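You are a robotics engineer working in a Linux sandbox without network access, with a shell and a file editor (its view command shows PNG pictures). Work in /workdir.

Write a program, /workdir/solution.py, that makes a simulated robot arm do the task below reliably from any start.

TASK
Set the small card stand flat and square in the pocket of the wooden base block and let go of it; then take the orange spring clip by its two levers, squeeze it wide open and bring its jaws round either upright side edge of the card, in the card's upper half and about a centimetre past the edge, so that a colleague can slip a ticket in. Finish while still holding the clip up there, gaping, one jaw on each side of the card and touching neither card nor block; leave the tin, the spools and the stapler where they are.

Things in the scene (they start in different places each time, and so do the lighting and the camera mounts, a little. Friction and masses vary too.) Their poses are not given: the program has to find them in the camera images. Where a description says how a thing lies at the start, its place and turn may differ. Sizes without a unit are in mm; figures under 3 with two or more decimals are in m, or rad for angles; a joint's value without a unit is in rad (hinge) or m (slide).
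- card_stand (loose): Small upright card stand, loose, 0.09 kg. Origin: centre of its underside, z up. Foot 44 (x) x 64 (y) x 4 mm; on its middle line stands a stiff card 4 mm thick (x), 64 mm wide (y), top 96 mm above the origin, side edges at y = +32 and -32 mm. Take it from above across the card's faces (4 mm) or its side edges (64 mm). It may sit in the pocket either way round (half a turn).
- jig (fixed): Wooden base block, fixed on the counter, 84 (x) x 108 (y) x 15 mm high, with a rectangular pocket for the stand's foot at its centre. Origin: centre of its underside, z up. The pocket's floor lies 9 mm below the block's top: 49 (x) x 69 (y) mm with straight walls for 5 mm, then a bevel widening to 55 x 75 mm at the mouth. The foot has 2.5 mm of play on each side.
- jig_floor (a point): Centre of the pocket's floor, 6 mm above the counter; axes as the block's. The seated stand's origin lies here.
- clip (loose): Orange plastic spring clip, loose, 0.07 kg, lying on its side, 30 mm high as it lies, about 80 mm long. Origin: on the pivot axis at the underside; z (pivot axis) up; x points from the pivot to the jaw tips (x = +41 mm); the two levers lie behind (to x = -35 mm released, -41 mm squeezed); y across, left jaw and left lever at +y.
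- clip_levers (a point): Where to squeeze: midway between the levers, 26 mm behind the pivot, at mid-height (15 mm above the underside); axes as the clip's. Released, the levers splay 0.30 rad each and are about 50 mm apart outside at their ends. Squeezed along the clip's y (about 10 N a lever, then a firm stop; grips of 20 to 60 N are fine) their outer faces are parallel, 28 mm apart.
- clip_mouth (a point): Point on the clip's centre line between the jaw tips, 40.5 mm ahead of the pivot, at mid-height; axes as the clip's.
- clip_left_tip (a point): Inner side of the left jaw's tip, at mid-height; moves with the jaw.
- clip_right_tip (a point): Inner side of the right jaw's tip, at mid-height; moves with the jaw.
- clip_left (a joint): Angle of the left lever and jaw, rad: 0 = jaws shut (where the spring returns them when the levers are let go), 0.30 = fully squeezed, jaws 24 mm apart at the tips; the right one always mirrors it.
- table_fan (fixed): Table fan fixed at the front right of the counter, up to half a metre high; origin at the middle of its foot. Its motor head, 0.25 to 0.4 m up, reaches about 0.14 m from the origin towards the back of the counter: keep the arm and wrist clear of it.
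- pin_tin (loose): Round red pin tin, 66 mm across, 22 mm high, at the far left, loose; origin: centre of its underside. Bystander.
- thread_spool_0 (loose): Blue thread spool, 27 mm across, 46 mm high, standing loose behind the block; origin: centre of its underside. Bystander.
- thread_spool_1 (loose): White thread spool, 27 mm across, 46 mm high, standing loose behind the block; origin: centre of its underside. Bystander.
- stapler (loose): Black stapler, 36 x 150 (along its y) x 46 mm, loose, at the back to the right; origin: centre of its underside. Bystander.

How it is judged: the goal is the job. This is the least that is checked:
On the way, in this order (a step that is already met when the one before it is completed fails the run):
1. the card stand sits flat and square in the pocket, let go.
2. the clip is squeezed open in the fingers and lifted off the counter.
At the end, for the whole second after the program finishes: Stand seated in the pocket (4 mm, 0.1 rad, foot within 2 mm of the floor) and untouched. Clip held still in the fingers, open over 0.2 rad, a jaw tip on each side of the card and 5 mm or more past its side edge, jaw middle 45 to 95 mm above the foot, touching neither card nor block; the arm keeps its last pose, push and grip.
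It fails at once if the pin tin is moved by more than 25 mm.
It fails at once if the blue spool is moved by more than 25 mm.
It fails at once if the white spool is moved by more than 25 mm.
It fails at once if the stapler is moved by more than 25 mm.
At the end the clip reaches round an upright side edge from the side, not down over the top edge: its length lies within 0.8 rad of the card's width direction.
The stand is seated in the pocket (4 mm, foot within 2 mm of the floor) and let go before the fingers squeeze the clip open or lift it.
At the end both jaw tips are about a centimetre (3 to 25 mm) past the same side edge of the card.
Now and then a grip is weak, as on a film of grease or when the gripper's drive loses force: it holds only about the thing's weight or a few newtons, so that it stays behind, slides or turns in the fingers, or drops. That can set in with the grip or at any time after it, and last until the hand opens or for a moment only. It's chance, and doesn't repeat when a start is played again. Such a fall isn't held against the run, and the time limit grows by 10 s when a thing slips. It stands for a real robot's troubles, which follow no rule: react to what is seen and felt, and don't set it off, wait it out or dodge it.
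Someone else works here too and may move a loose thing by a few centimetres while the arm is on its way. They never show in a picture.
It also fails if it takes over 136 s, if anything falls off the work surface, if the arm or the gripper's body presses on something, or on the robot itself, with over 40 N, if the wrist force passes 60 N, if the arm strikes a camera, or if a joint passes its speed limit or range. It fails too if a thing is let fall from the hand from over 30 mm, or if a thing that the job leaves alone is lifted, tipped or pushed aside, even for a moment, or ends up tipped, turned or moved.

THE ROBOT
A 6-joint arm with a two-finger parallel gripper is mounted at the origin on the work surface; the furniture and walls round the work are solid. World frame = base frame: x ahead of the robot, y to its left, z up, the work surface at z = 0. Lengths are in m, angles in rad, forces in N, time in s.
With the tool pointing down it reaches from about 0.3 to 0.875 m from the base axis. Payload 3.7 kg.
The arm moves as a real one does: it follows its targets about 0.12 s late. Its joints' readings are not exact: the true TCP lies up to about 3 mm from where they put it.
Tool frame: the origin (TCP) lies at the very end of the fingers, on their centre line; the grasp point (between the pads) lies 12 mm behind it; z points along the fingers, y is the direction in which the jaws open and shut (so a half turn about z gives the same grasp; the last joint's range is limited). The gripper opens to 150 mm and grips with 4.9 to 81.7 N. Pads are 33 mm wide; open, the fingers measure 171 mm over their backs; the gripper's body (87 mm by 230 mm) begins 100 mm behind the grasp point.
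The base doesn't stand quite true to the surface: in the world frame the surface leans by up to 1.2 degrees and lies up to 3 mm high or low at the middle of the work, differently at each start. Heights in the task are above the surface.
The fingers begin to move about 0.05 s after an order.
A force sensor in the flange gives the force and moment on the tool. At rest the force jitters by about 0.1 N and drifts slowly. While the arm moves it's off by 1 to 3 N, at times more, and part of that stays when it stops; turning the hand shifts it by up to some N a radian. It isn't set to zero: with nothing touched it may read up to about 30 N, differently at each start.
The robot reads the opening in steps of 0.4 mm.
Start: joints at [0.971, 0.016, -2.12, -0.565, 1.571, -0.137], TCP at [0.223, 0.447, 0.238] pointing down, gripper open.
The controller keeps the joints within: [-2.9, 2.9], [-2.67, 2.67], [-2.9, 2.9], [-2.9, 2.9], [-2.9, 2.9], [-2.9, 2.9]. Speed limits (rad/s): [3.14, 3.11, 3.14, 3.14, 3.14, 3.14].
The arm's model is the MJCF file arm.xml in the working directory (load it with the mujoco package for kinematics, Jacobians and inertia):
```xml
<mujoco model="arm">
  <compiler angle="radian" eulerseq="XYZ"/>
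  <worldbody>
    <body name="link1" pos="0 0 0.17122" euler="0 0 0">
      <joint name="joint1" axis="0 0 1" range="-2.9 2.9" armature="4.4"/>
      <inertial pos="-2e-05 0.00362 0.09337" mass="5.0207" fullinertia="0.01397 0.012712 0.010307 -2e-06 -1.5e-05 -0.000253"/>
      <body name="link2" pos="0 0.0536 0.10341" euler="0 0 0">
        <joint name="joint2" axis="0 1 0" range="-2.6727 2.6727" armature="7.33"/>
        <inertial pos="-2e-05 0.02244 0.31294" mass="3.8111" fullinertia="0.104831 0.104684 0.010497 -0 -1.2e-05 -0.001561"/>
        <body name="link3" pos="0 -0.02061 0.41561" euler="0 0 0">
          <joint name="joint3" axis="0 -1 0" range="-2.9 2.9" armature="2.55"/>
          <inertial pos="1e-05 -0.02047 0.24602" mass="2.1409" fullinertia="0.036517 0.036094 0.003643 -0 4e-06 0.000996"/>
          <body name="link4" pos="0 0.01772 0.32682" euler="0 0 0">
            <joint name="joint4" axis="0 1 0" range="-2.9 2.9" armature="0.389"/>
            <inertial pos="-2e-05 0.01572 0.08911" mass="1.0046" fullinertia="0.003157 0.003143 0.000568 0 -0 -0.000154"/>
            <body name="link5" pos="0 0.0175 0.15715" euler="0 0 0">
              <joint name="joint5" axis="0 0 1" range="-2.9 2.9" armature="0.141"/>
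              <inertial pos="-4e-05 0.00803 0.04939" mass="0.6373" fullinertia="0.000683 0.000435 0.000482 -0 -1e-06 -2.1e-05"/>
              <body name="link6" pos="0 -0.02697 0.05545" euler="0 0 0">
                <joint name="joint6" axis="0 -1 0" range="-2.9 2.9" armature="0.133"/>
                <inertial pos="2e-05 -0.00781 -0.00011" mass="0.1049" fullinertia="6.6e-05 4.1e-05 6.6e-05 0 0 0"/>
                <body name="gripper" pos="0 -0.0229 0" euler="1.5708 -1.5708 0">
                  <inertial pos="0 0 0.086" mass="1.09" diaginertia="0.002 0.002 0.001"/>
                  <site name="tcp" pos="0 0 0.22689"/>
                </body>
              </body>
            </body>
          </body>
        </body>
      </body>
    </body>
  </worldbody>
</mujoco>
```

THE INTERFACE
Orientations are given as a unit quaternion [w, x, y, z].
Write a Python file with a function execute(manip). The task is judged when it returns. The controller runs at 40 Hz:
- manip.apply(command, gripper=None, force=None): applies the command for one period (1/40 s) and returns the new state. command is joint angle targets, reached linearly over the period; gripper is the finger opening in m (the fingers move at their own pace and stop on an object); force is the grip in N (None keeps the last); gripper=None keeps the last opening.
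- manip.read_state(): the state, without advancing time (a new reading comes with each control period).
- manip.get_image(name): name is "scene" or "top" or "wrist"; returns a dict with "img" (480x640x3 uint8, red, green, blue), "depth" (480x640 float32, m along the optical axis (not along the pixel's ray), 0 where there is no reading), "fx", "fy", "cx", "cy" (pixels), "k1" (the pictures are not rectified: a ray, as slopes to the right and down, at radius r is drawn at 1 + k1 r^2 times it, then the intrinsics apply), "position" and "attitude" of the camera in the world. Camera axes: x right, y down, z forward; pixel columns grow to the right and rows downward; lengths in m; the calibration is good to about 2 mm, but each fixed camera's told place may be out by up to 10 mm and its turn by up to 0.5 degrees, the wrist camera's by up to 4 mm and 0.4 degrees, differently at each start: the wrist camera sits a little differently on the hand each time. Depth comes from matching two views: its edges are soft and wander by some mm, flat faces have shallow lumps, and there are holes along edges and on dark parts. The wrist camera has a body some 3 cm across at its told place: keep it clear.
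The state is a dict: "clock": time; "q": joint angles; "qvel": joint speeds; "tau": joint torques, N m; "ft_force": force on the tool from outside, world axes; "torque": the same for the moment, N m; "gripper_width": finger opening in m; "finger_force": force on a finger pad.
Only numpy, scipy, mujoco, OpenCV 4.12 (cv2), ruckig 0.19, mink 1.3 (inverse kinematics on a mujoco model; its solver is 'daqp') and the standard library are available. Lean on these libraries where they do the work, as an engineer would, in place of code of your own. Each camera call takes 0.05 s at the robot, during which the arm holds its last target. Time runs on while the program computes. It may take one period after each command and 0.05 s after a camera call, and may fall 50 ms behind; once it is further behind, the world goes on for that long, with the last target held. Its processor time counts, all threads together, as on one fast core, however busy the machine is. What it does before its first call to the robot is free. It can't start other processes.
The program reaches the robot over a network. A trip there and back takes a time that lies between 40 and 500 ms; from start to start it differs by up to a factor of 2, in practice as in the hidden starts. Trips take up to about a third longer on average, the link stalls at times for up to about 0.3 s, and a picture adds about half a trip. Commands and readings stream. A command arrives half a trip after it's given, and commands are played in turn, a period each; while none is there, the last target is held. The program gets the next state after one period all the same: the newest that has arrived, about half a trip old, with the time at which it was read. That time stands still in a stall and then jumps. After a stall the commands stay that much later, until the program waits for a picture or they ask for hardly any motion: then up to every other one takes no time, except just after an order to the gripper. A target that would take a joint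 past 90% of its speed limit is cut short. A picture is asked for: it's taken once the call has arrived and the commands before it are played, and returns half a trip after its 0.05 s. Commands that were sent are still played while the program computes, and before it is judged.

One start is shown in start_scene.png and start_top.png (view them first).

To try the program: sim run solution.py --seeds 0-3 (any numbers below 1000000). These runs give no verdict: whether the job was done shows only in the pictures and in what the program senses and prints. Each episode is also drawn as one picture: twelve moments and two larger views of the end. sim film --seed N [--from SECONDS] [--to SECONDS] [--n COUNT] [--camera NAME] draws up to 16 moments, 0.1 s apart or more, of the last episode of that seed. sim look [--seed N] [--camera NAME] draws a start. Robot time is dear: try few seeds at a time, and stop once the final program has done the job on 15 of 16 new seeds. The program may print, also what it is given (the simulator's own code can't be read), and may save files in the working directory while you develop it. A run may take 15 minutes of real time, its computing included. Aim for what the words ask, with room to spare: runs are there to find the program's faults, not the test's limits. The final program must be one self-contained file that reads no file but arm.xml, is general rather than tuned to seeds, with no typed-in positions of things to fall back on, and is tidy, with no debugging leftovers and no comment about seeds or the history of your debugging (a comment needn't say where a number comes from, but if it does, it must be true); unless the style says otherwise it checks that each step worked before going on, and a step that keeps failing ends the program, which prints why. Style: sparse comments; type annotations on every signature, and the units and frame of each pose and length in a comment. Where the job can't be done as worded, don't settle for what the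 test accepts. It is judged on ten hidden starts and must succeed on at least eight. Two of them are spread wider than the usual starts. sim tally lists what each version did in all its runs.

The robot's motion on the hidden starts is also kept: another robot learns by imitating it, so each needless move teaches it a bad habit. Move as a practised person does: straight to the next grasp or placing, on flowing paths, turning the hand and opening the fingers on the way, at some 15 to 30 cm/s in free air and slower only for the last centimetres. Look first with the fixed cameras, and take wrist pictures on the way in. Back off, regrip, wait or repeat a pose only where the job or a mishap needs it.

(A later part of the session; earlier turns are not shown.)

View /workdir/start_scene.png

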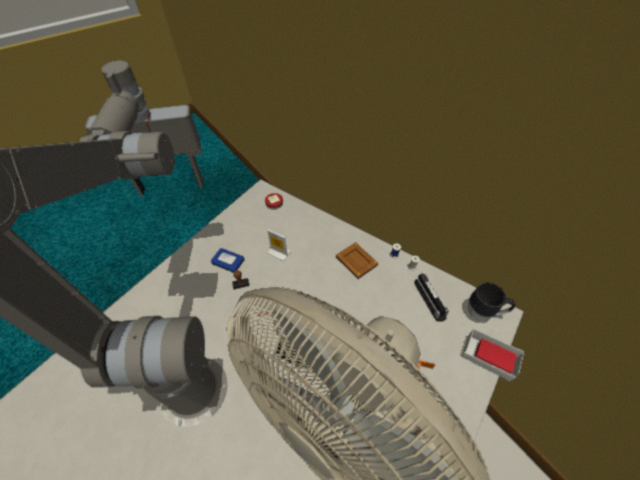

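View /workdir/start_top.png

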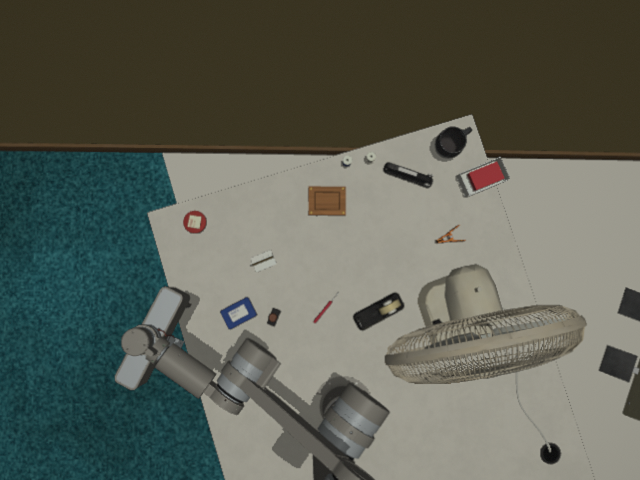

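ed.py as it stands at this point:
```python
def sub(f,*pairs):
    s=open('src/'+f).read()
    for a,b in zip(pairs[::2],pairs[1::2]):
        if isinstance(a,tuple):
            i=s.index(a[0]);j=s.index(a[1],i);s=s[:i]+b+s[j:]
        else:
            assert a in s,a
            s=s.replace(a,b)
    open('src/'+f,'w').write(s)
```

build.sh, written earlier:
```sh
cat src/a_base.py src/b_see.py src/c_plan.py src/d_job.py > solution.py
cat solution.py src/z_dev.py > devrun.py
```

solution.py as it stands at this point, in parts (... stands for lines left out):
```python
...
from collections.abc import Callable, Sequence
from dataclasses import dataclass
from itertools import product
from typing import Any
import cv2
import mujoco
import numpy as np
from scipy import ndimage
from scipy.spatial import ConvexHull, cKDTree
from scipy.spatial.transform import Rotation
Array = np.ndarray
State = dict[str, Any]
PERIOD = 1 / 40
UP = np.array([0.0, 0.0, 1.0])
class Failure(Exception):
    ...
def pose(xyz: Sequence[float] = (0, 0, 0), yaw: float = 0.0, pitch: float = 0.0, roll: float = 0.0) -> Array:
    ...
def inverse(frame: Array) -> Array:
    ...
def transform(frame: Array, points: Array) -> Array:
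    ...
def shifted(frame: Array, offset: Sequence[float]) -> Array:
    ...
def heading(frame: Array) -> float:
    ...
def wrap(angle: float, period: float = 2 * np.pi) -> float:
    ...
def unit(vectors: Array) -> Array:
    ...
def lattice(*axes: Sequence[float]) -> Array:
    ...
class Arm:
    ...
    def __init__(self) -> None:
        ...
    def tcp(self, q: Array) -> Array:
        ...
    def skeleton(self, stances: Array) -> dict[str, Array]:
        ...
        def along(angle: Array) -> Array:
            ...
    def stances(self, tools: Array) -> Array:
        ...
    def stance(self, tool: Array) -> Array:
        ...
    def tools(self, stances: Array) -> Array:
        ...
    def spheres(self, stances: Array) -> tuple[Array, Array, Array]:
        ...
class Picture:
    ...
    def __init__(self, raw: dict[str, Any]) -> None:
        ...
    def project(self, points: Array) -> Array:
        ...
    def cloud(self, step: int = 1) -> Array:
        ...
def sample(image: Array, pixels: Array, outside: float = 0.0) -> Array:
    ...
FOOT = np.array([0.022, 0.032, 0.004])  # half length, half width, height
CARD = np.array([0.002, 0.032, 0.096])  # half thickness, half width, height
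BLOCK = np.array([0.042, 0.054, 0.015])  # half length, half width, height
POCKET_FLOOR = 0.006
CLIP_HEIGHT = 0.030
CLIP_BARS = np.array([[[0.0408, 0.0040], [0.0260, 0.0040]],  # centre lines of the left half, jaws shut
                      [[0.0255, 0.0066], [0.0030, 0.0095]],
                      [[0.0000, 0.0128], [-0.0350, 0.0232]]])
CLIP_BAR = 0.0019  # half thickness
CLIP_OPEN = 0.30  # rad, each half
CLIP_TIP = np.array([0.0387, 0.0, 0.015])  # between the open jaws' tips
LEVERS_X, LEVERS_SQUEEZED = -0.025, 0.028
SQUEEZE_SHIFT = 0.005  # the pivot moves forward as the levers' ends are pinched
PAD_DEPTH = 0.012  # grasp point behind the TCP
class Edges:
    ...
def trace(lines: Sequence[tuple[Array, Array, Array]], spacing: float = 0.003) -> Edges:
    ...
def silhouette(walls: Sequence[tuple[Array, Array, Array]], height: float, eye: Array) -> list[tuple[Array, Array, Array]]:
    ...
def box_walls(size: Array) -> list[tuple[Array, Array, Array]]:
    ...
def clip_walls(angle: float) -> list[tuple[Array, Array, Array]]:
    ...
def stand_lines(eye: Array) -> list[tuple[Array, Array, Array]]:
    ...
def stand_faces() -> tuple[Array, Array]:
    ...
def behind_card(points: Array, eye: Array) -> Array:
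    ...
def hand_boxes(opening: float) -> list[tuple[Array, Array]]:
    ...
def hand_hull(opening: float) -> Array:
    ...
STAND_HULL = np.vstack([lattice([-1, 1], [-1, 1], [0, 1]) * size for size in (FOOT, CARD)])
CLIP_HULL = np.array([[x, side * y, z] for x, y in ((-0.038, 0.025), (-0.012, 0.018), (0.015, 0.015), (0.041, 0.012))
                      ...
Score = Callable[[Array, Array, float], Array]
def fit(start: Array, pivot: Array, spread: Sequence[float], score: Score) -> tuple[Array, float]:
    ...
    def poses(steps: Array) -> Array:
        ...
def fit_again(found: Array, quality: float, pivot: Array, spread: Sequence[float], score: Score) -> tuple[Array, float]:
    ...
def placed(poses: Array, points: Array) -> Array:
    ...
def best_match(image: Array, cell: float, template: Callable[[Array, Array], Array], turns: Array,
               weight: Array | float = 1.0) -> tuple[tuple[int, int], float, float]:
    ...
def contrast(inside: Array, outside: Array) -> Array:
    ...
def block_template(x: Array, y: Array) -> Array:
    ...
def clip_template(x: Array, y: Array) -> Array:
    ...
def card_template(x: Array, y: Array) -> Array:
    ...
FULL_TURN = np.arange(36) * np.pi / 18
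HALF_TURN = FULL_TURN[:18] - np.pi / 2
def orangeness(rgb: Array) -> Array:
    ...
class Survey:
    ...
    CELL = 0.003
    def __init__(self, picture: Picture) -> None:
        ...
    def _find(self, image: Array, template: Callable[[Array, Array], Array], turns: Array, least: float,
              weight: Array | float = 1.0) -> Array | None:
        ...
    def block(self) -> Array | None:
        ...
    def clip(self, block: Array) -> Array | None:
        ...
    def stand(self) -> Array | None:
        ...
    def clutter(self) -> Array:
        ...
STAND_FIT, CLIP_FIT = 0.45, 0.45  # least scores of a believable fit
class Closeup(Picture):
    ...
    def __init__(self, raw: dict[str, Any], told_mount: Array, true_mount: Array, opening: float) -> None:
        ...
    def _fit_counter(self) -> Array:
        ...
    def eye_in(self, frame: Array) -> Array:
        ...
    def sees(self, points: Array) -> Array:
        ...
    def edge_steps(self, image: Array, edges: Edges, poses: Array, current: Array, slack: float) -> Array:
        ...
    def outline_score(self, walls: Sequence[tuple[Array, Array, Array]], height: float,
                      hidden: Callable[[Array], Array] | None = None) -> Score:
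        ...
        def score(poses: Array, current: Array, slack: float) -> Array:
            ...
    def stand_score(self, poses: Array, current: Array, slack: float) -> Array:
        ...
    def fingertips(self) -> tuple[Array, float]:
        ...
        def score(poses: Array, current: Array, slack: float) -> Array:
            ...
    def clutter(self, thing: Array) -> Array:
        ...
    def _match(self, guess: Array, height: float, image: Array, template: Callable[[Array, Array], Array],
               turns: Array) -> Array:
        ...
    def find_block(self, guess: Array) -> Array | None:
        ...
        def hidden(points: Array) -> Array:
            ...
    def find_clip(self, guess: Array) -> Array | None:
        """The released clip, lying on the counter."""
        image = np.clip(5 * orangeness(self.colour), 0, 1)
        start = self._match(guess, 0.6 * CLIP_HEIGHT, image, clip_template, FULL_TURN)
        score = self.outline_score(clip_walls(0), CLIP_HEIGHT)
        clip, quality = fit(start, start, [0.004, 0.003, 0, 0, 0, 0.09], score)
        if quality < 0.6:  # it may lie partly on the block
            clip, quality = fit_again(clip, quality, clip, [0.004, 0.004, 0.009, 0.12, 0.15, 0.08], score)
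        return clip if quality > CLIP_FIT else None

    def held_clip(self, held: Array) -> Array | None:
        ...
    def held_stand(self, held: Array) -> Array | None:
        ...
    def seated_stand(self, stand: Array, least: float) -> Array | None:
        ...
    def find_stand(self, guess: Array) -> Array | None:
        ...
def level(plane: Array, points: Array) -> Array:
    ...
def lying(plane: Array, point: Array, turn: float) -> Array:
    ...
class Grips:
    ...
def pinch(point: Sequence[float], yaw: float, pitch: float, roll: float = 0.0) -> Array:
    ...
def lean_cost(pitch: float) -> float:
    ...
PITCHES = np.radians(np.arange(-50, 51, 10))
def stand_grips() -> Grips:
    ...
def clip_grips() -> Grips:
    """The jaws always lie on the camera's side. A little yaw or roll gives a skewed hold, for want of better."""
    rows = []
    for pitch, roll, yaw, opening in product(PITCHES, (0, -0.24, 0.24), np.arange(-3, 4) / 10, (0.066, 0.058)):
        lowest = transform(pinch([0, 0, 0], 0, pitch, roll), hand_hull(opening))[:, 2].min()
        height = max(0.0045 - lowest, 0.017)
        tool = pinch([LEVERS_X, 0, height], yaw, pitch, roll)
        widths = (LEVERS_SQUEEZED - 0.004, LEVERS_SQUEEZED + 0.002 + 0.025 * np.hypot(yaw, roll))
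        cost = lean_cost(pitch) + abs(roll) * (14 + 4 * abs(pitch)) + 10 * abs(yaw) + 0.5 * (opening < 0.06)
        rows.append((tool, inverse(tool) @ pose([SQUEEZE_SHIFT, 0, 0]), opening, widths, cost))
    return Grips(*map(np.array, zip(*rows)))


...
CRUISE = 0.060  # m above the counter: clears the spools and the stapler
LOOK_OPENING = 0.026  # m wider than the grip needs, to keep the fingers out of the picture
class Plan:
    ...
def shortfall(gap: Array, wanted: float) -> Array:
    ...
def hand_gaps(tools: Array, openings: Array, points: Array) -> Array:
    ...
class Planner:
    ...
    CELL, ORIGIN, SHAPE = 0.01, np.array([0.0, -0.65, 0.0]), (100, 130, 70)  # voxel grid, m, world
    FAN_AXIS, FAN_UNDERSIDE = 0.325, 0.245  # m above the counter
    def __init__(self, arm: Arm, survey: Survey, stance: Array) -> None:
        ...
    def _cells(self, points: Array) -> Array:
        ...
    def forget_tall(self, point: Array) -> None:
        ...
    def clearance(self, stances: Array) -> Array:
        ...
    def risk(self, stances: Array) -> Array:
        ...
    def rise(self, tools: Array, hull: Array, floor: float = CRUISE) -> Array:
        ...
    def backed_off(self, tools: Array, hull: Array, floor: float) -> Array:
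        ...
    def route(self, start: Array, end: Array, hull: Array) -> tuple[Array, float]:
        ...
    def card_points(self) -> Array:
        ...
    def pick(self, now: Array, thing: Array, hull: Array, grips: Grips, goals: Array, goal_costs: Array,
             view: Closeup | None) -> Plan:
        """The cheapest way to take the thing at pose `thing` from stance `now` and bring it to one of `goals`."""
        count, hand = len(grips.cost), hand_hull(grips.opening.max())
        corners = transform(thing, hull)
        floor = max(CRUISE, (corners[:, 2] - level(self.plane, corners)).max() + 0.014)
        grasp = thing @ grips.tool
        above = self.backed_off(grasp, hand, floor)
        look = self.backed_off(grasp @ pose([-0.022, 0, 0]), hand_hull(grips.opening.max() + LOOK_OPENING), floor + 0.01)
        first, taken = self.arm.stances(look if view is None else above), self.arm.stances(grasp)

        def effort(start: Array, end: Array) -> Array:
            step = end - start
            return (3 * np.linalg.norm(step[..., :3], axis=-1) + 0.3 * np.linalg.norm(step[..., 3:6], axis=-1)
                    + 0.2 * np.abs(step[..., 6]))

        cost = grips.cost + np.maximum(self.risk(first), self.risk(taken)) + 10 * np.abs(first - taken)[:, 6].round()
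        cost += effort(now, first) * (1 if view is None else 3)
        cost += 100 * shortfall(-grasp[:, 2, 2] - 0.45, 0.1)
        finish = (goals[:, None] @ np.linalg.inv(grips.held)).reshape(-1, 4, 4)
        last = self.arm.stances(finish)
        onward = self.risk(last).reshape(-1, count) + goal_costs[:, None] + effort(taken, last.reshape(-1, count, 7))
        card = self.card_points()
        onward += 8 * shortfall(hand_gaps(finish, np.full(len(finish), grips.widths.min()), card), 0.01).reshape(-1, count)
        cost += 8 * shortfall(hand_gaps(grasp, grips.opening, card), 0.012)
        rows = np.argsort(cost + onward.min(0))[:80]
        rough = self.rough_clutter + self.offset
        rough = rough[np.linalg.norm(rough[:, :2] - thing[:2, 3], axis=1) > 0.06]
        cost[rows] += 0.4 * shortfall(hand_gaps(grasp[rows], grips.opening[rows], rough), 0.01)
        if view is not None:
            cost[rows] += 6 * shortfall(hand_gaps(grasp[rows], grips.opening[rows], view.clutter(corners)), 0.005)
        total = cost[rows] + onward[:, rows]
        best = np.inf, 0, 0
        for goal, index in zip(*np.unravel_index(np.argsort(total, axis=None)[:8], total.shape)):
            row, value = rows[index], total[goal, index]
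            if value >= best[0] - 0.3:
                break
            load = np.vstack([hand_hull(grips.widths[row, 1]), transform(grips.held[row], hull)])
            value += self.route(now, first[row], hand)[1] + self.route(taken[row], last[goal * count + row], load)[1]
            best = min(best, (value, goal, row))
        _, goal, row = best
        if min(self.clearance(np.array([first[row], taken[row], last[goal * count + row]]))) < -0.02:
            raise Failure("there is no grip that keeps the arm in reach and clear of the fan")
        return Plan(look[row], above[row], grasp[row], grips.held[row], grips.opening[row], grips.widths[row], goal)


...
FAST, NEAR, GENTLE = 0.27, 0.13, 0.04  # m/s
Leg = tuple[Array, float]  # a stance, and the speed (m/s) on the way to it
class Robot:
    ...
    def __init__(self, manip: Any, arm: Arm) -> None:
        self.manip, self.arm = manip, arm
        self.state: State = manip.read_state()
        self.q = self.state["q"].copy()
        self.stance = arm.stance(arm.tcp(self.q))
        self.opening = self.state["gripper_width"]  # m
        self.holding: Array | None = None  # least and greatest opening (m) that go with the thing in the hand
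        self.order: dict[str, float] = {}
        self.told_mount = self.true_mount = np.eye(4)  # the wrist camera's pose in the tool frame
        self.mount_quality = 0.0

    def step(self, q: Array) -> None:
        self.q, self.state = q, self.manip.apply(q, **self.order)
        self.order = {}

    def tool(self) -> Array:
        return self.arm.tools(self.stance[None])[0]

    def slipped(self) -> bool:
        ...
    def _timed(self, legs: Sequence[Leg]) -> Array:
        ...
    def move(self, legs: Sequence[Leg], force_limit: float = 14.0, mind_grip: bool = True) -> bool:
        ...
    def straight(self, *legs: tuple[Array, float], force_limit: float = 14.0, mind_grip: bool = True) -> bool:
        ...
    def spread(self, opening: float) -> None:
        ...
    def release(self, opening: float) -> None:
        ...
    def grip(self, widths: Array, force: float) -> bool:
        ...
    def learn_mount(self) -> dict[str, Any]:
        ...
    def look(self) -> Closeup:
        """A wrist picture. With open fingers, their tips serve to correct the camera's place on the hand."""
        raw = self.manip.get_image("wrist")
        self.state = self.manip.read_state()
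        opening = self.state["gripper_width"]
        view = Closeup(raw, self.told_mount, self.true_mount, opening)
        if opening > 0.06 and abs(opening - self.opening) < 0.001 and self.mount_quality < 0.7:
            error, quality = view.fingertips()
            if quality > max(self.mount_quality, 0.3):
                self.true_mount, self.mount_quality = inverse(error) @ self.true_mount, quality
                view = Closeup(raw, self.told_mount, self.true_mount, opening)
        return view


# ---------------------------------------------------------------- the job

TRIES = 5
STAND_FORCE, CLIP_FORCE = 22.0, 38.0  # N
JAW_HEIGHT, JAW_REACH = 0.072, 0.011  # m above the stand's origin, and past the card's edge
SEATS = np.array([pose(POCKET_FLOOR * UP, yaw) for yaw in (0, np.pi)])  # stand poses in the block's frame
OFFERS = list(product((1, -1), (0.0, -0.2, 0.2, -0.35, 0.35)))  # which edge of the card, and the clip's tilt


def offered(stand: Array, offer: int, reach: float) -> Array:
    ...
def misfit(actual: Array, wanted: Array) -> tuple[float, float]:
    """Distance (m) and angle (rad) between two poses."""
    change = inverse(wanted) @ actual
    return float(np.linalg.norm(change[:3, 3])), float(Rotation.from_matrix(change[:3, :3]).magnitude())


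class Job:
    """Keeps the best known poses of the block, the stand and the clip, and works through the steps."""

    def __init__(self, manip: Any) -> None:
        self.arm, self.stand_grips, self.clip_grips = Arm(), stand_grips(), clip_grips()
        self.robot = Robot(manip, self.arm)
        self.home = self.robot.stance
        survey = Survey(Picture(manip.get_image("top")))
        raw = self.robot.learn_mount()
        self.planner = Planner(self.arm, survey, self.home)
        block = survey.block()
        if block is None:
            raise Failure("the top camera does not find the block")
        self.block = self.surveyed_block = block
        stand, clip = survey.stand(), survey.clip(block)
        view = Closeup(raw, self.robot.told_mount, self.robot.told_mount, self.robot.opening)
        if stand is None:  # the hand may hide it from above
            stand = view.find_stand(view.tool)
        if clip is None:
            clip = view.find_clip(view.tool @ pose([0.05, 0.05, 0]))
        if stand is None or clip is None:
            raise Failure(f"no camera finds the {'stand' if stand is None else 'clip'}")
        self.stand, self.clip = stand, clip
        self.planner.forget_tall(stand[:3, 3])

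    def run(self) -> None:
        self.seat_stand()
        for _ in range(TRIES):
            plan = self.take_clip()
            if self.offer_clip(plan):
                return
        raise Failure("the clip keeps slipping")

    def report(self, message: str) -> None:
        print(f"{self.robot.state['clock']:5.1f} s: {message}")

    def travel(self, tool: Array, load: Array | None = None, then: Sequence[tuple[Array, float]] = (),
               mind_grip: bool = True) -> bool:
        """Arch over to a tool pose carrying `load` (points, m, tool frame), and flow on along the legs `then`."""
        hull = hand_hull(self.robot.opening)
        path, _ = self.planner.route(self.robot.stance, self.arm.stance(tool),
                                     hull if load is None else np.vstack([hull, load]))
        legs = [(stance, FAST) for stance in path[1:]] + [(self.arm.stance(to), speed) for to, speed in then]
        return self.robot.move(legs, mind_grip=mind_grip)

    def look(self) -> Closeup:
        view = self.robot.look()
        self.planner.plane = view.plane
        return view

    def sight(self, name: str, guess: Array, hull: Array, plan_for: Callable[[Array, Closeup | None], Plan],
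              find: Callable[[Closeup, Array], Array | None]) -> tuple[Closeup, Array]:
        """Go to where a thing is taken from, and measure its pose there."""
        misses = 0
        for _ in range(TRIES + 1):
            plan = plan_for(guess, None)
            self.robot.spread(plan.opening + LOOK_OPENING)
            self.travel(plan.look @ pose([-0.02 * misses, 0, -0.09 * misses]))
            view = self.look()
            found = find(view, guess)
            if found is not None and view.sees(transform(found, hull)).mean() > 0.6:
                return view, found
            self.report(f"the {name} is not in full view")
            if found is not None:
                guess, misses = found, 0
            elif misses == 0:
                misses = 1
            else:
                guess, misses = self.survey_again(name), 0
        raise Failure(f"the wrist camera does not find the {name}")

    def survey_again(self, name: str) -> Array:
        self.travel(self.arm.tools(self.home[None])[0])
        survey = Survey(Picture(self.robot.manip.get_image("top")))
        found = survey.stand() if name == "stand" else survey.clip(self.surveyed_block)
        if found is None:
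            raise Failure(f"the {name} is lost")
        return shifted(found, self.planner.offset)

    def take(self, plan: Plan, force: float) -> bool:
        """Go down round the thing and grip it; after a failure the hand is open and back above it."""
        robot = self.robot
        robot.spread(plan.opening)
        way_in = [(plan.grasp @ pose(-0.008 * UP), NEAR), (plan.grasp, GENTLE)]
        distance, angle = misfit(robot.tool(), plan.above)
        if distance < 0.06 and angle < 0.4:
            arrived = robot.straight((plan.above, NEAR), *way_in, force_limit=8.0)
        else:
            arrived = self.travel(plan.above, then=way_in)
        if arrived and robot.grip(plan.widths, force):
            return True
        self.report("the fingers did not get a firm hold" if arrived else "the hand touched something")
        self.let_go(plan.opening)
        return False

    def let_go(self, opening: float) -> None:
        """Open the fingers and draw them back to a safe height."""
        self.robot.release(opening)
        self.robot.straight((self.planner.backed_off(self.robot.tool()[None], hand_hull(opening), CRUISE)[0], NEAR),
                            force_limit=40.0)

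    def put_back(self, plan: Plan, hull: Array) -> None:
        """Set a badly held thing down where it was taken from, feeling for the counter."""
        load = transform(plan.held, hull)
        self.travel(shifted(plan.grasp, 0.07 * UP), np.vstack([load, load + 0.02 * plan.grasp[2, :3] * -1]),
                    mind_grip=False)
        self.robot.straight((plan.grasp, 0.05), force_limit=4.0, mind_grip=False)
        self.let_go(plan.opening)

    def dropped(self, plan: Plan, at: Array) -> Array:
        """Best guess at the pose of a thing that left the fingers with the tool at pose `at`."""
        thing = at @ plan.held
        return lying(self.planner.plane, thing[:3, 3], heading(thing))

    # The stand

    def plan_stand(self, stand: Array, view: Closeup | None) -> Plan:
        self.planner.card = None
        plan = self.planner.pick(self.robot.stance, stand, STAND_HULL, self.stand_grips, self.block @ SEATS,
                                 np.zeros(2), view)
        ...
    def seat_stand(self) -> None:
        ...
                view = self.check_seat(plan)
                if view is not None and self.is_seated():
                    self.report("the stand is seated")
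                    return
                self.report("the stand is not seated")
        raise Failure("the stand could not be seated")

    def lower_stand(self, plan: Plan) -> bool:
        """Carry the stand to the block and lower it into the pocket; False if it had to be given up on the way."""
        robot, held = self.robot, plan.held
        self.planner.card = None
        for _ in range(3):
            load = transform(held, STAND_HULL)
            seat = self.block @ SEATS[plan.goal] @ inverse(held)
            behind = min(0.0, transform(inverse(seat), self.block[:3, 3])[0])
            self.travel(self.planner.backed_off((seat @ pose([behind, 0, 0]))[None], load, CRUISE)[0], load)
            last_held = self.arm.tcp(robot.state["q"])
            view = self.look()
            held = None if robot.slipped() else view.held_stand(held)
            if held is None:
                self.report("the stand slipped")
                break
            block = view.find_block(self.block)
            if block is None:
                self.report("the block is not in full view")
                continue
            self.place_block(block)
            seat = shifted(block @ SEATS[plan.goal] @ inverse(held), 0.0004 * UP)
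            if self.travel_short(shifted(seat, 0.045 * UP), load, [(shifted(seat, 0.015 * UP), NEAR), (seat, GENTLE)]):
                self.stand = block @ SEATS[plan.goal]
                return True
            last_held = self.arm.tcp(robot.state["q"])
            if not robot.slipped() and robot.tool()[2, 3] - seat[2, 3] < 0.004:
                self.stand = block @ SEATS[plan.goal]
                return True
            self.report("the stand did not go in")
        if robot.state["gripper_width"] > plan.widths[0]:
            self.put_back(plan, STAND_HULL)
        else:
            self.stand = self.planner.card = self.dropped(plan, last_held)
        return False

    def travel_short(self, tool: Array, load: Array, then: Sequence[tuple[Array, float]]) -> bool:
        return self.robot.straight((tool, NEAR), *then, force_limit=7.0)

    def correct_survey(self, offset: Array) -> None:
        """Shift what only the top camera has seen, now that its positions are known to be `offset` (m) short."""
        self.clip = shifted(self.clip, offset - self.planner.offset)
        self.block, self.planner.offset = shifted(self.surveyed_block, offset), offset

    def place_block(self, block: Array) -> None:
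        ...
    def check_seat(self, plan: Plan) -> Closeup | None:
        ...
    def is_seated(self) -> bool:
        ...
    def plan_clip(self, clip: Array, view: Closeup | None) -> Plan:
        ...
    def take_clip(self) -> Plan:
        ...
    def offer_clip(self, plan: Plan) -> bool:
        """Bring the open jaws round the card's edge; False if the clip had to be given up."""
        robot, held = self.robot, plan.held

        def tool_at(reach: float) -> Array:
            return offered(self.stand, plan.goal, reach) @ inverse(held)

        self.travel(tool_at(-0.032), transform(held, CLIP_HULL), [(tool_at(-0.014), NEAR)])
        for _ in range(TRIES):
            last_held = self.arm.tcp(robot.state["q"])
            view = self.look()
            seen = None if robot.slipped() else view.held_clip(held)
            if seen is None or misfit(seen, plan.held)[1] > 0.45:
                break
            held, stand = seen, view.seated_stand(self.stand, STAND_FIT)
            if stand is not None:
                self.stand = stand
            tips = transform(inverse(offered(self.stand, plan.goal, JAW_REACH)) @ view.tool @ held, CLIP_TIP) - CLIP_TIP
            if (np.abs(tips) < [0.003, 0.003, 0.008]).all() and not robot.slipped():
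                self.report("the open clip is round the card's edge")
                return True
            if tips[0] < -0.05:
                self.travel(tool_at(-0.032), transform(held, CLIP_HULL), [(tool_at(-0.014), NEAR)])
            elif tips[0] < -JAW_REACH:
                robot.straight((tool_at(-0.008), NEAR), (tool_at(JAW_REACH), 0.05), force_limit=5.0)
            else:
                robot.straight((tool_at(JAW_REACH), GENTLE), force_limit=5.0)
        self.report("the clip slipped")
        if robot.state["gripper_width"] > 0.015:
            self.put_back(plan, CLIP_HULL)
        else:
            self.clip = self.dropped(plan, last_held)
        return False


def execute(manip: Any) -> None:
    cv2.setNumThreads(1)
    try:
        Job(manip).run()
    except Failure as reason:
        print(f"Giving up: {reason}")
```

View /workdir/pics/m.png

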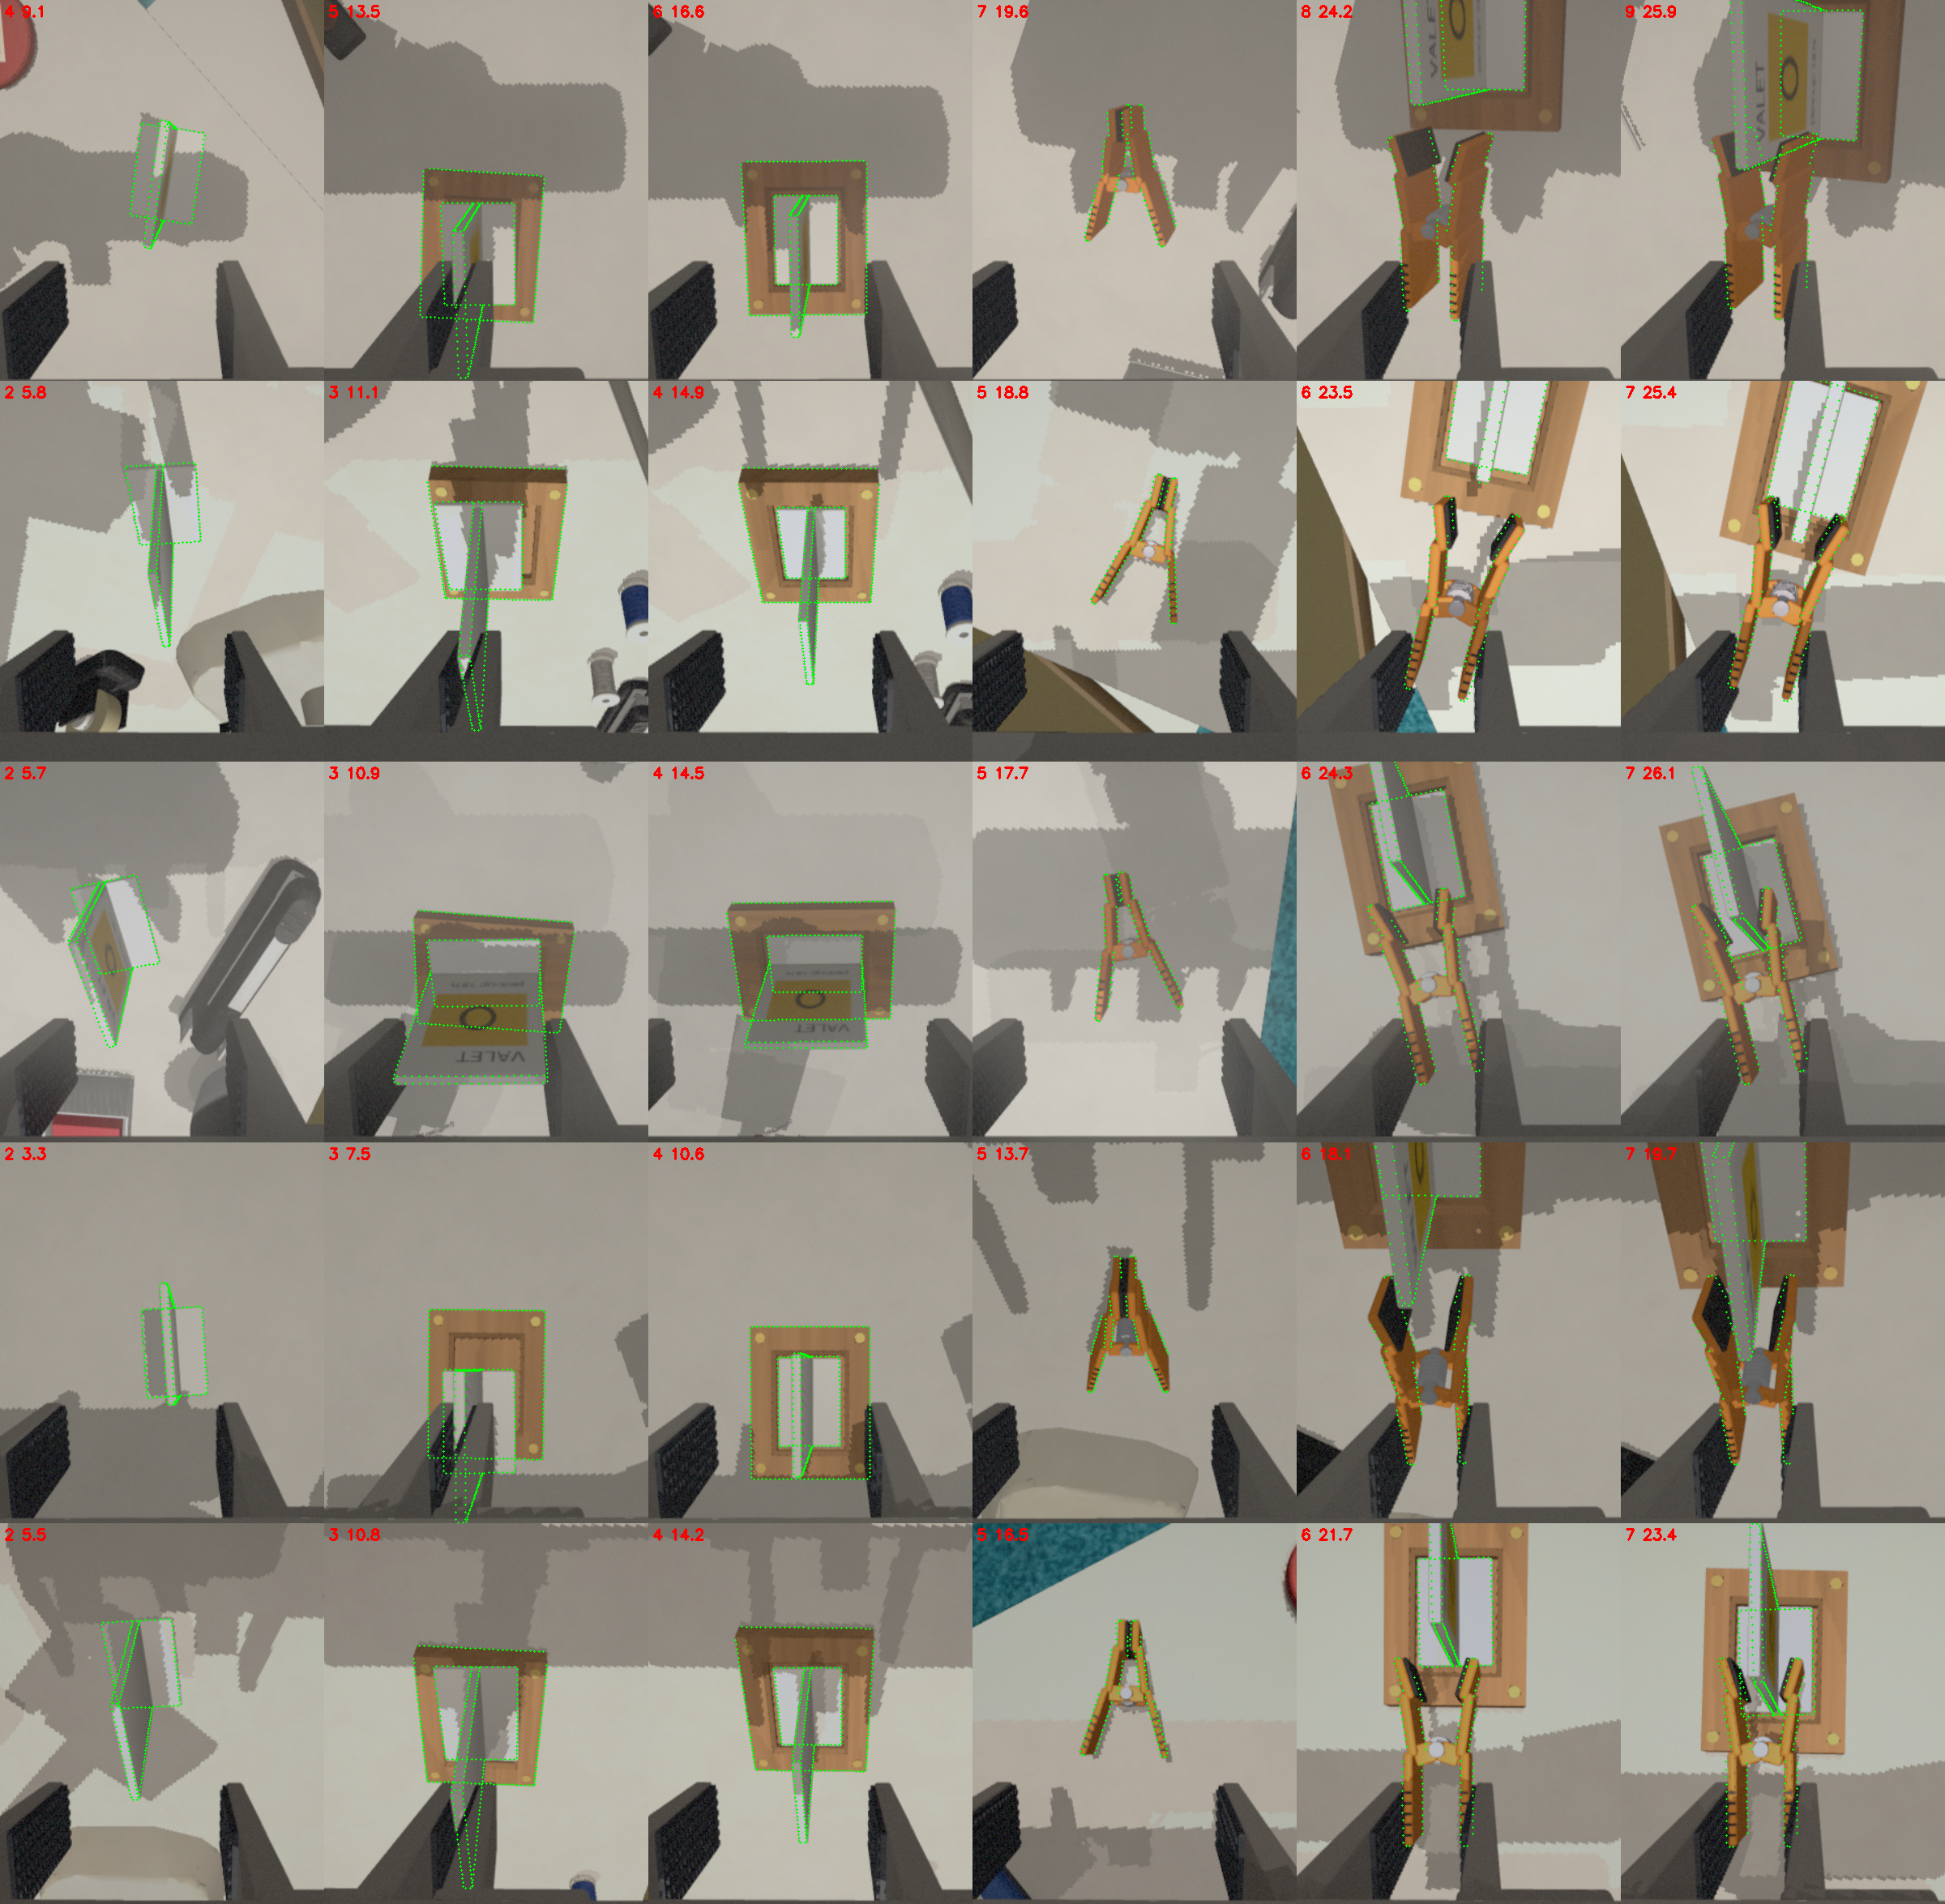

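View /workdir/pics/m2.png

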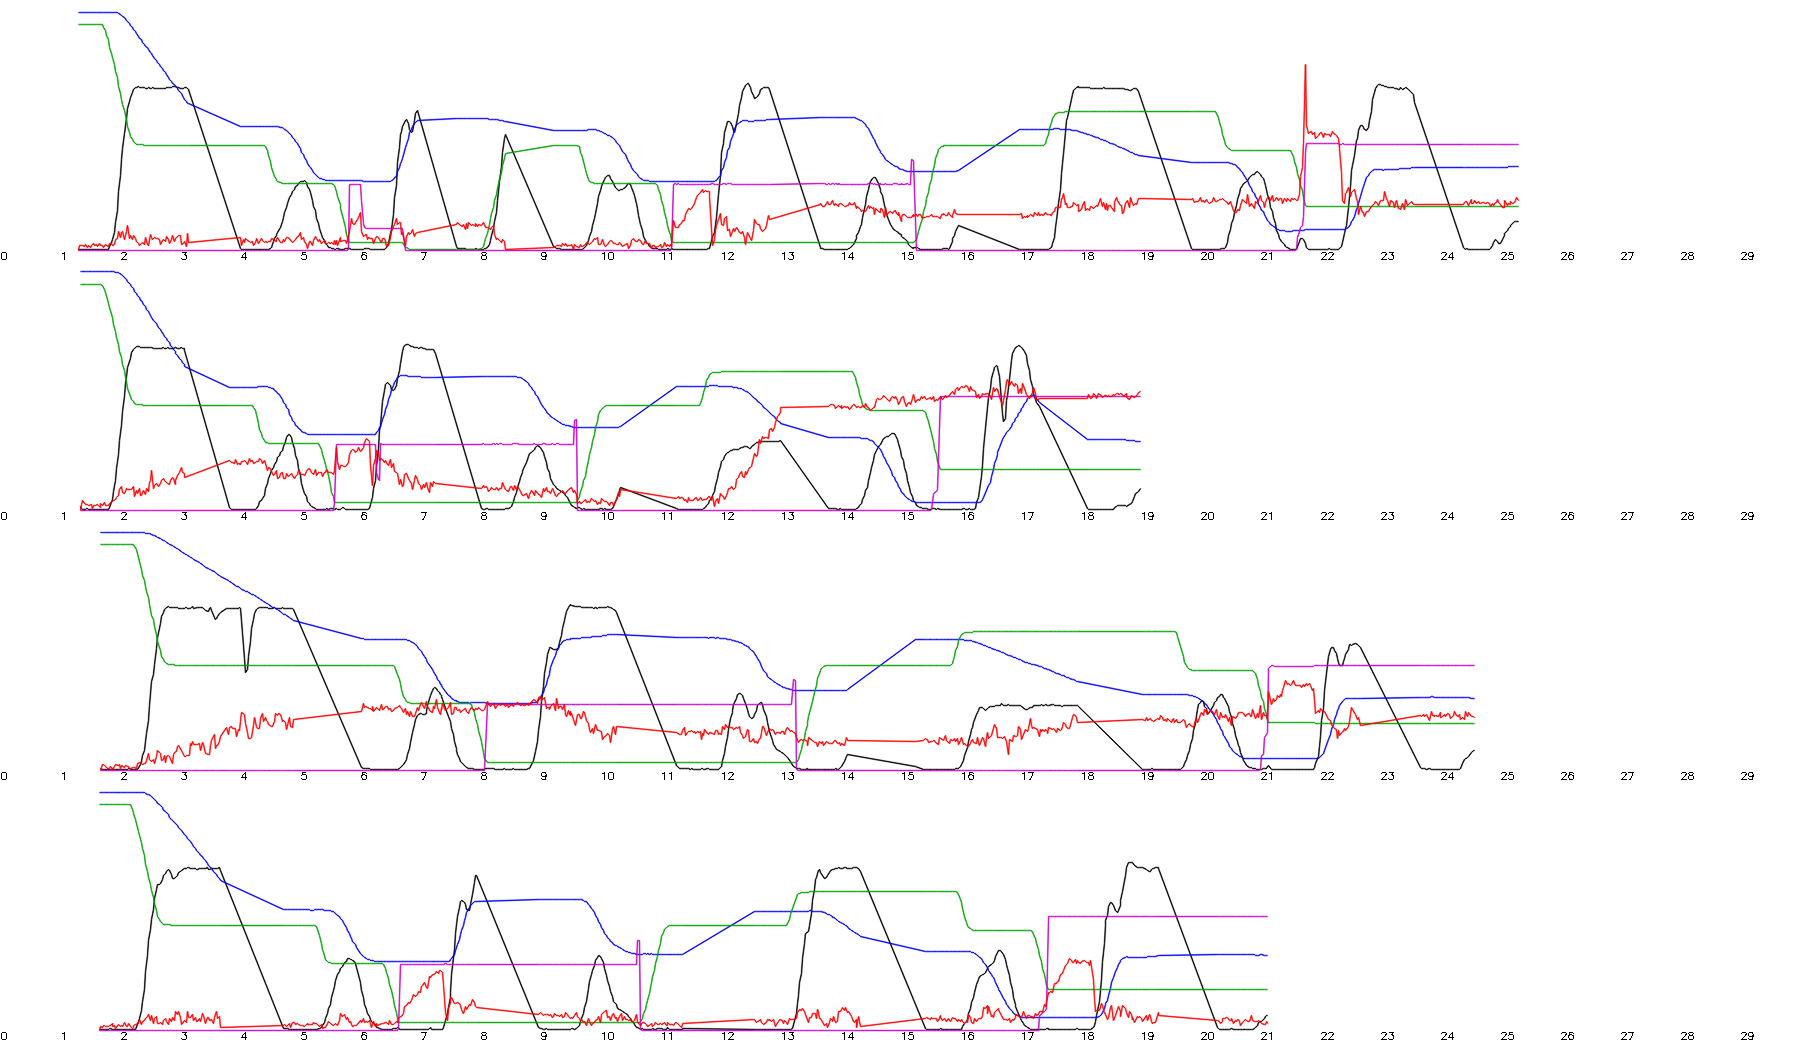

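```bash
cd /workdir; python - <<'E'
from ed import sub
sub('b_see.py',
("        if quality < 0.6:  # it may lie","        return clip if quality"),'''        if quality < 0.6:  # after a fall it may lie on the block or hang on the card
            ray = self.camera[:3, 3] - start[:3, 3]
            for lift in np.arange(0.005, 0.06, 0.012):
                raised = shifted(start, lift * ray / ray[2])
                raised, better = fit_again(raised, 0, raised, [0.004, 0.004, 0.005, 0.1, 0.15, 0.08], score)
                if better > quality + 0.04:
                    clip, quality = raised, better
''',
'"""The released clip, lying on the counter."""','"""The released clip."""')
sub('c_plan.py',
'''    for pitch, roll, yaw, opening in product(PITCHES, (0, -0.24, 0.24), np.arange(-3, 4) / 10, (0.066, 0.058)):
''','''    room = ((0.066, 0.0, 0.0), (0.058, 0.0, 0.5), (0.066, 0.014, 2.0))  # opening (m), extra height (m), cost
    for pitch, roll, yaw, (opening, lift, cramped) in product(PITCHES, (0, -0.24, 0.24), np.arange(-3, 4) / 10, room):
        if lift and (roll or abs(pitch) > 0.2):
            continue
''',
"height = max(0.0045 - lowest, 0.017)","height = max(0.0045 - lowest, 0.017) + lift",
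"0.5 * (opening < 0.06)","cramped",
'''        grasp = thing @ grips.tool
''','''        grasp = thing @ grips.tool
        for opening in np.unique(grips.opening):  # a tilted thing must not draw the fingers into the counter
            tips = placed(grasp[grips.opening == opening], hand_hull(opening))
            grasp[grips.opening == opening, 2, 3] += np.maximum(level(self.plane, tips) + 0.004 - tips[..., 2], 0).max(-1)
''',
"< -0.02:","< -0.03:")
sub('d_job.py',
'''        self.order = {}

''','''        self.order = {}
        if not self.slipped():
            self.last_good = self.state["q"]

''',
'''        self.order: dict''','''        self.last_good = self.q  # joint angles at the last reading without a slip
        self.order: dict''',
"if opening > 0.06 and abs(opening - self.opening) < 0.001 and self.mount_quality < 0.7:","if self.holding is None and abs(opening - self.opening) < 0.001 and self.mount_quality < 0.7:",
"22.0, 38.0","16.0, 38.0",
("    def put_back","    # The stand"),'''    def give_up_hold(self, plan: Plan, hull: Array) -> Array:
        """After a slip, set the thing down where it came from if it is still in the fingers. Returns its likely pose."""
        robot = self.robot
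        if robot.state["gripper_width"] < 0.6 * plan.widths[0]:
            thing = self.arm.tcp(robot.last_good) @ plan.held
        else:
            thing, load = plan.grasp @ plan.held, transform(plan.held, hull)
            sagging = np.vstack([load, load - 0.02 * plan.grasp[2, :3]])
            self.travel(shifted(plan.grasp, 0.08 * UP), sagging, [(shifted(plan.grasp, 0.04 * UP), NEAR)], False)
            robot.order = dict(force=14.0)  # so that the thing slides in the fingers if it lands early
            robot.straight((plan.grasp, 0.06), mind_grip=False)
            self.let_go(plan.opening)
        return lying(self.planner.plane, thing[:3, 3], heading(thing))

''',
("    def lower_stand","    def correct_survey"),'''    def lower_stand(self, plan: Plan) -> bool:
        """Carry the stand to the block and lower it into the pocket; False if it had to be given up on the way."""
        robot, held = self.robot, plan.held
        self.planner.card = None
        for _ in range(3):
            load = transform(held, STAND_HULL)
            seat = self.block @ SEATS[plan.goal] @ inverse(held)
            hidden = min(0.0, transform(inverse(seat), self.block[:3, 3])[0])
            self.travel(self.planner.backed_off((seat @ pose([hidden, 0, 0]))[None], load, CRUISE)[0], load)
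            if robot.slipped():
                break
            view = self.look()
            held = None if robot.slipped() else view.held_stand(held)
            if held is None:
                break
            block = view.find_block(self.block)
            if block is None:
                self.report("the block is not in full view")
                continue
            self.place_block(block)
            seat = shifted(block @ SEATS[plan.goal] @ inverse(held), 0.0004 * UP)
            robot.straight((shifted(seat, 0.045 * UP), NEAR), (shifted(seat, 0.015 * UP), NEAR), (seat, GENTLE),
                           force_limit=8.0)
            if robot.tool()[2, 3] - seat[2, 3] < 0.004:
                self.stand = block @ SEATS[plan.goal]
                return True
            self.report("the stand did not go in")
        self.report("the stand is not held as it should be")
        self.stand = self.give_up_hold(plan, STAND_HULL)
        self.planner.card = self.stand
        return False

''',
("        self.travel(tool_at(-0.032)","def execute"),'''        def shortfall_of_tips() -> Array:
            """Where the tips are (m), in the frame of the clip as it should end up."""
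            wanted = offered(self.stand, plan.goal, JAW_REACH)
            return transform(inverse(wanted) @ robot.tool() @ held, CLIP_TIP) - CLIP_TIP

        def bring() -> None:
            self.travel(tool_at(-0.032), transform(held, CLIP_HULL), [(tool_at(-0.014), NEAR)])

        bring()
        for _ in range(TRIES + 1):
            if robot.state["gripper_width"] > plan.widths[1] and shortfall_of_tips()[0] > -0.006:
                self.report("the jaws have shut on the card: gripping afresh")
                robot.release(plan.opening)
                if not robot.grip(plan.widths, CLIP_FORCE):
                    break
            if robot.slipped():
                break
            view = self.look()
            seen = view.held_clip(held)
            if robot.slipped():
                continue
            if seen is None or misfit(seen, plan.held)[1] > 0.45:
                break
            held, stand = seen, view.seated_stand(self.stand, STAND_FIT)
            if stand is not None:
                self.stand = self.planner.card = stand
            tips = shortfall_of_tips()
            if (np.abs(tips) < [0.003, 0.003, 0.008]).all() and stand is not None:
                self.report("the open clip is round the card's edge")
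                return True
            if tips[0] < -0.04 or np.abs(tips[1:]).max() > 0.03:
                bring()
            elif tips[0] < -JAW_REACH:
                robot.straight((tool_at(-0.008), NEAR), (tool_at(JAW_REACH), 0.05), force_limit=6.0)
            else:
                robot.straight((tool_at(JAW_REACH), GENTLE), force_limit=6.0)
        self.report("the clip is not held as it should be")
        if robot.state["gripper_width"] > 0.6 * plan.widths[0] and shortfall_of_tips()[0] > -0.02:
            robot.straight((tool_at(-0.032), NEAR), mind_grip=False)
        self.clip = self.give_up_hold(plan, CLIP_HULL)
        return False


''')
sub('d_job.py',"shortfall_of_tips","tip_error")
E
sh build.sh; cat > t8.py <<'E'
exec(open('solution.py').read())
import glob,pickle
tops=[pickle.load(open(f,'rb'))['top'] for f in sorted(glob.glob('data/p_*'))]+[pickle.load(open(f,'rb'))[0] for f in glob.glob('data/w_*')]+[pickle.load(open(f,'rb'))['pics'][0][1] for f in sorted(glob.glob('data/r_*'))]
_bm=best_match
def best_match(image,cell,template,turns,weight=1.):
    r=_bm(image,cell,template,turns,weight);I,J=np.indices(image.shape);r2=_bm(image,cell,template,turns,weight*(np.hypot(I-r[0][0],J-r[0][1])>18))
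    print(round(r[2],2),round(r2[2],2),np.round([.2+r2[0][0]*cell,-.5+r2[0][1]*cell],2),end=' | ');return r
for t in tops:
    s=Survey(Picture(t));s.stand();print()
E
python t8.py &
cat > t9.py <<'E'
exec(open('solution.py').read())
import glob,pickle
A=Arm();SG=stand_grips();CG=clip_grips()
d=pickle.load(open(sorted(glob.glob('data/p_*'))[4],'rb'));s=Survey(Picture(d['top']));home=A.stance(A.tcp(d['s']['q']));P=Planner(A,s,home);P.rough_clutter=P.rough_clutter[:0];P.tall*=0
b=pose([.5,.05,0],.2);S=b@SEATS[0];n2=A.stance(S@pose([0,0,.125],np.pi/2,0,np.pi))
for xy in[(.43,-.13),(.47,-.22),(.5,-.28),(.58,-.27),(.68,-.28)]:
  for kind in 'sc':
    o=[]
    for yaw in np.arange(12)*np.pi/(6 if kind=='c' else 12):
        T=pose([*xy,0],yaw)
        try:
            if kind=='s': P.card=None;G=b@SEATS;p=P.pick(home,T,STAND_HULL,SG,G,np.zeros(2),None);n=home;hull=STAND_HULL
            else: P.card=S;G=np.array([offered(S,o_,JAW_REACH) for o_ in range(10)]);p=P.pick(n2,T,CLIP_HULL,CG,G,np.array([5*abs(t) for _,t in OFFERS]),None);n=n2;hull=CLIP_HULL
        except Failure: o.append('FAIL');continue
        r1=P.route(n,A.stance(p.look),hand_hull(.09))[0];r2=P.route(A.stance(p.grasp),A.stance(G[p.goal]@inverse(p.held)),np.vstack([hand_hull(.03),transform(p.held,hull)]))[0]
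        e=Rotation.from_matrix((inverse(T)@p.grasp)[:3,:3]).as_euler('ZXY');
        o.append(f"{P.clearance(r1).min()*1e3:.0f}/{P.clearance(A.stance(p.grasp)[None])[0]*1e3:.0f}/{P.clearance(r2).min()*1e3:.0f}p{-np.degrees(e[2]):.0f}"+('r' if abs(wrap(e[1]-np.pi))>.1 else '')+('y' if kind=='c' and abs(e[0])>.05 else '')+('t' if p.goal%5 and kind=='c' else ''))
    print(xy,kind,*o)
E
python t9.py > o9.txt; wait; cat o9.txt
```

```text
0.64 0.56 [ 0.41 -0.4 ] | 
0.77 0.56 [0.21 0.26] | 
0.86 0.67 [ 0.73 -0.32] | 
0.67 0.54 [0.31 0.45] | 
0.88 0.58 [0.29 0.44] | 
0.89 0.57 [ 0.42 -0.5 ] | 
0.94 0.57 [ 0.79 -0.34] | 
0.67 0.54 [ 0.46 -0.5 ] | 
0.76 0.59 [ 0.77 -0.34] | 
0.83 0.6 [0.2  0.26] | 
0.85 0.62 [ 0.71 -0.17] | 
0.81 0.59 [0.3  0.44] | 
0.82 0.52 [ 0.28 -0.12] | 
0.82 0.58 [0.2  0.26] | 
0.67 0.54 [0.31 0.45] | 
0.77 0.56 [0.21 0.26] | 
0.64 0.56 [ 0.41 -0.4 ] | 
0.86 0.67 [ 0.73 -0.32] | 
0.86 0.67 [ 0.73 -0.32] | 
0.89 0.57 [ 0.42 -0.5 ] | 
0.88 0.58 [0.29 0.44] | 
0.94 0.57 [ 0.79 -0.34] | 
0.67 0.54 [ 0.46 -0.5 ] | 
0.83 0.6 [0.2  0.26] | 
0.85 0.62 [ 0.71 -0.17] | 
0.76 0.59 [ 0.77 -0.34] | 
(0.43, -0.13) s 44/44/44p-150r 50/43/43p-150r 48/33/33p-150r 88/58/58p-140r 60/32/32p-130r 29/28/28p-150r 44/44/44p-150r 50/43/43p-150r 48/33/33p-150r 88/58/58p-140r 57/29/29p-140r 29/28/28p-150r
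(0.43, -0.13) c 37/36/36p-140ry 37/56/52p-140ry 37/43/43p-130ry 16/24/-4p-130ry 27/7/7p160ry 33/21/21p160ry 34/15/15p160ry 37/56/56p150ry 37/50/50p140ry 37/19/19p140ry 30/13/13p-150ry 30/19/19p-150ry
(0.47, -0.22) s 73/38/38p-140r 85/41/41p-140r 38/26/26p-150r 26/29/29p-150r 34/28/28p-140r 57/37/37p-140r 73/38/38p-140r 85/41/41p-140r 38/26/26p-150r 26/29/28p-150r 42/30/30p-140r 57/37/37p-140r
(0.47, -0.22) c 37/43/43p-130ry 37/29/29p-140ry 37/39/37p-130ry 35/18/6p-130ry 10/-1/-1p-130ry 8/22/22p140ryt 37/43/43p140ry 37/35/35p150ry 37/48/48p140ry 35/36/7p130ry 3/5/5p-130ry 15/16/16p-130ry
(0.5, -0.28) s 47/40/40p-140r 66/44/44p-140r 72/25/25p-140r 56/27/27p-140r 34/20/20p-150r 30/26/26p-140r 47/40/40p-140r 66/44/44p-140r 72/25/25p-140r 56/27/27p-140r 39/36/34p-140r 30/26/26p-140r
(0.5, -0.28) c 26/23/23p-130ry 37/36/36p-130ry 27/19/19p-140ry 35/36/20p-130ry -1/9/9p150ry 3/12/12p150ry 17/22/22p140ry 37/42/42p140ry 37/27/27p150ry 30/10/8p130ry 9/1/1p-140ry 16/9/9p-140ry
(0.58, -0.27) s 32/31/28p-150r 62/52/52p-150r 73/54/54p-150r 65/40/40p-150r 40/22/22p-160r 31/26/26p-160r 38/27/27p-160r 62/52/52p-150r 73/54/54p-150r 65/40/40p-150r 47/37/37p-150r 33/36/36p-150r
(0.58, -0.27) c 36/33/33p-150ry 37/24/24p-150ry 29/20/20p-150ry 27/38/29p-140ry 36/22/22p-140ry 24/26/26p160ry 37/33/33p160ry 37/27/27p160ry 37/26/26p160ry 37/49/35p150ry 29/28/28p160ry 28/18/18p-150ry
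(0.68, -0.28) s 34/35/35p-160r 37/25/25p-170r 27/26/26p-170r 33/28/28p-170r 39/30/30p-170r 43/33/33p-170r 46/36/36p-170r 47/39/39p-170r 47/41/41p-170r 42/44/43p-170r 35/39/39p-170r 27/29/29p-170r
(0.68, -0.28) c 36/26/26p-160ry 37/30/26p-160ry 35/35/26p-160ry 24/25/24p-160ry 19/21/17p-150ry 24/19/19p180ry 26/22/22p180ry 30/25/25p-180ry 27/21/21p180ry 36/26/26p170ry 37/32/32p150ry 30/25/25p-170ry
```

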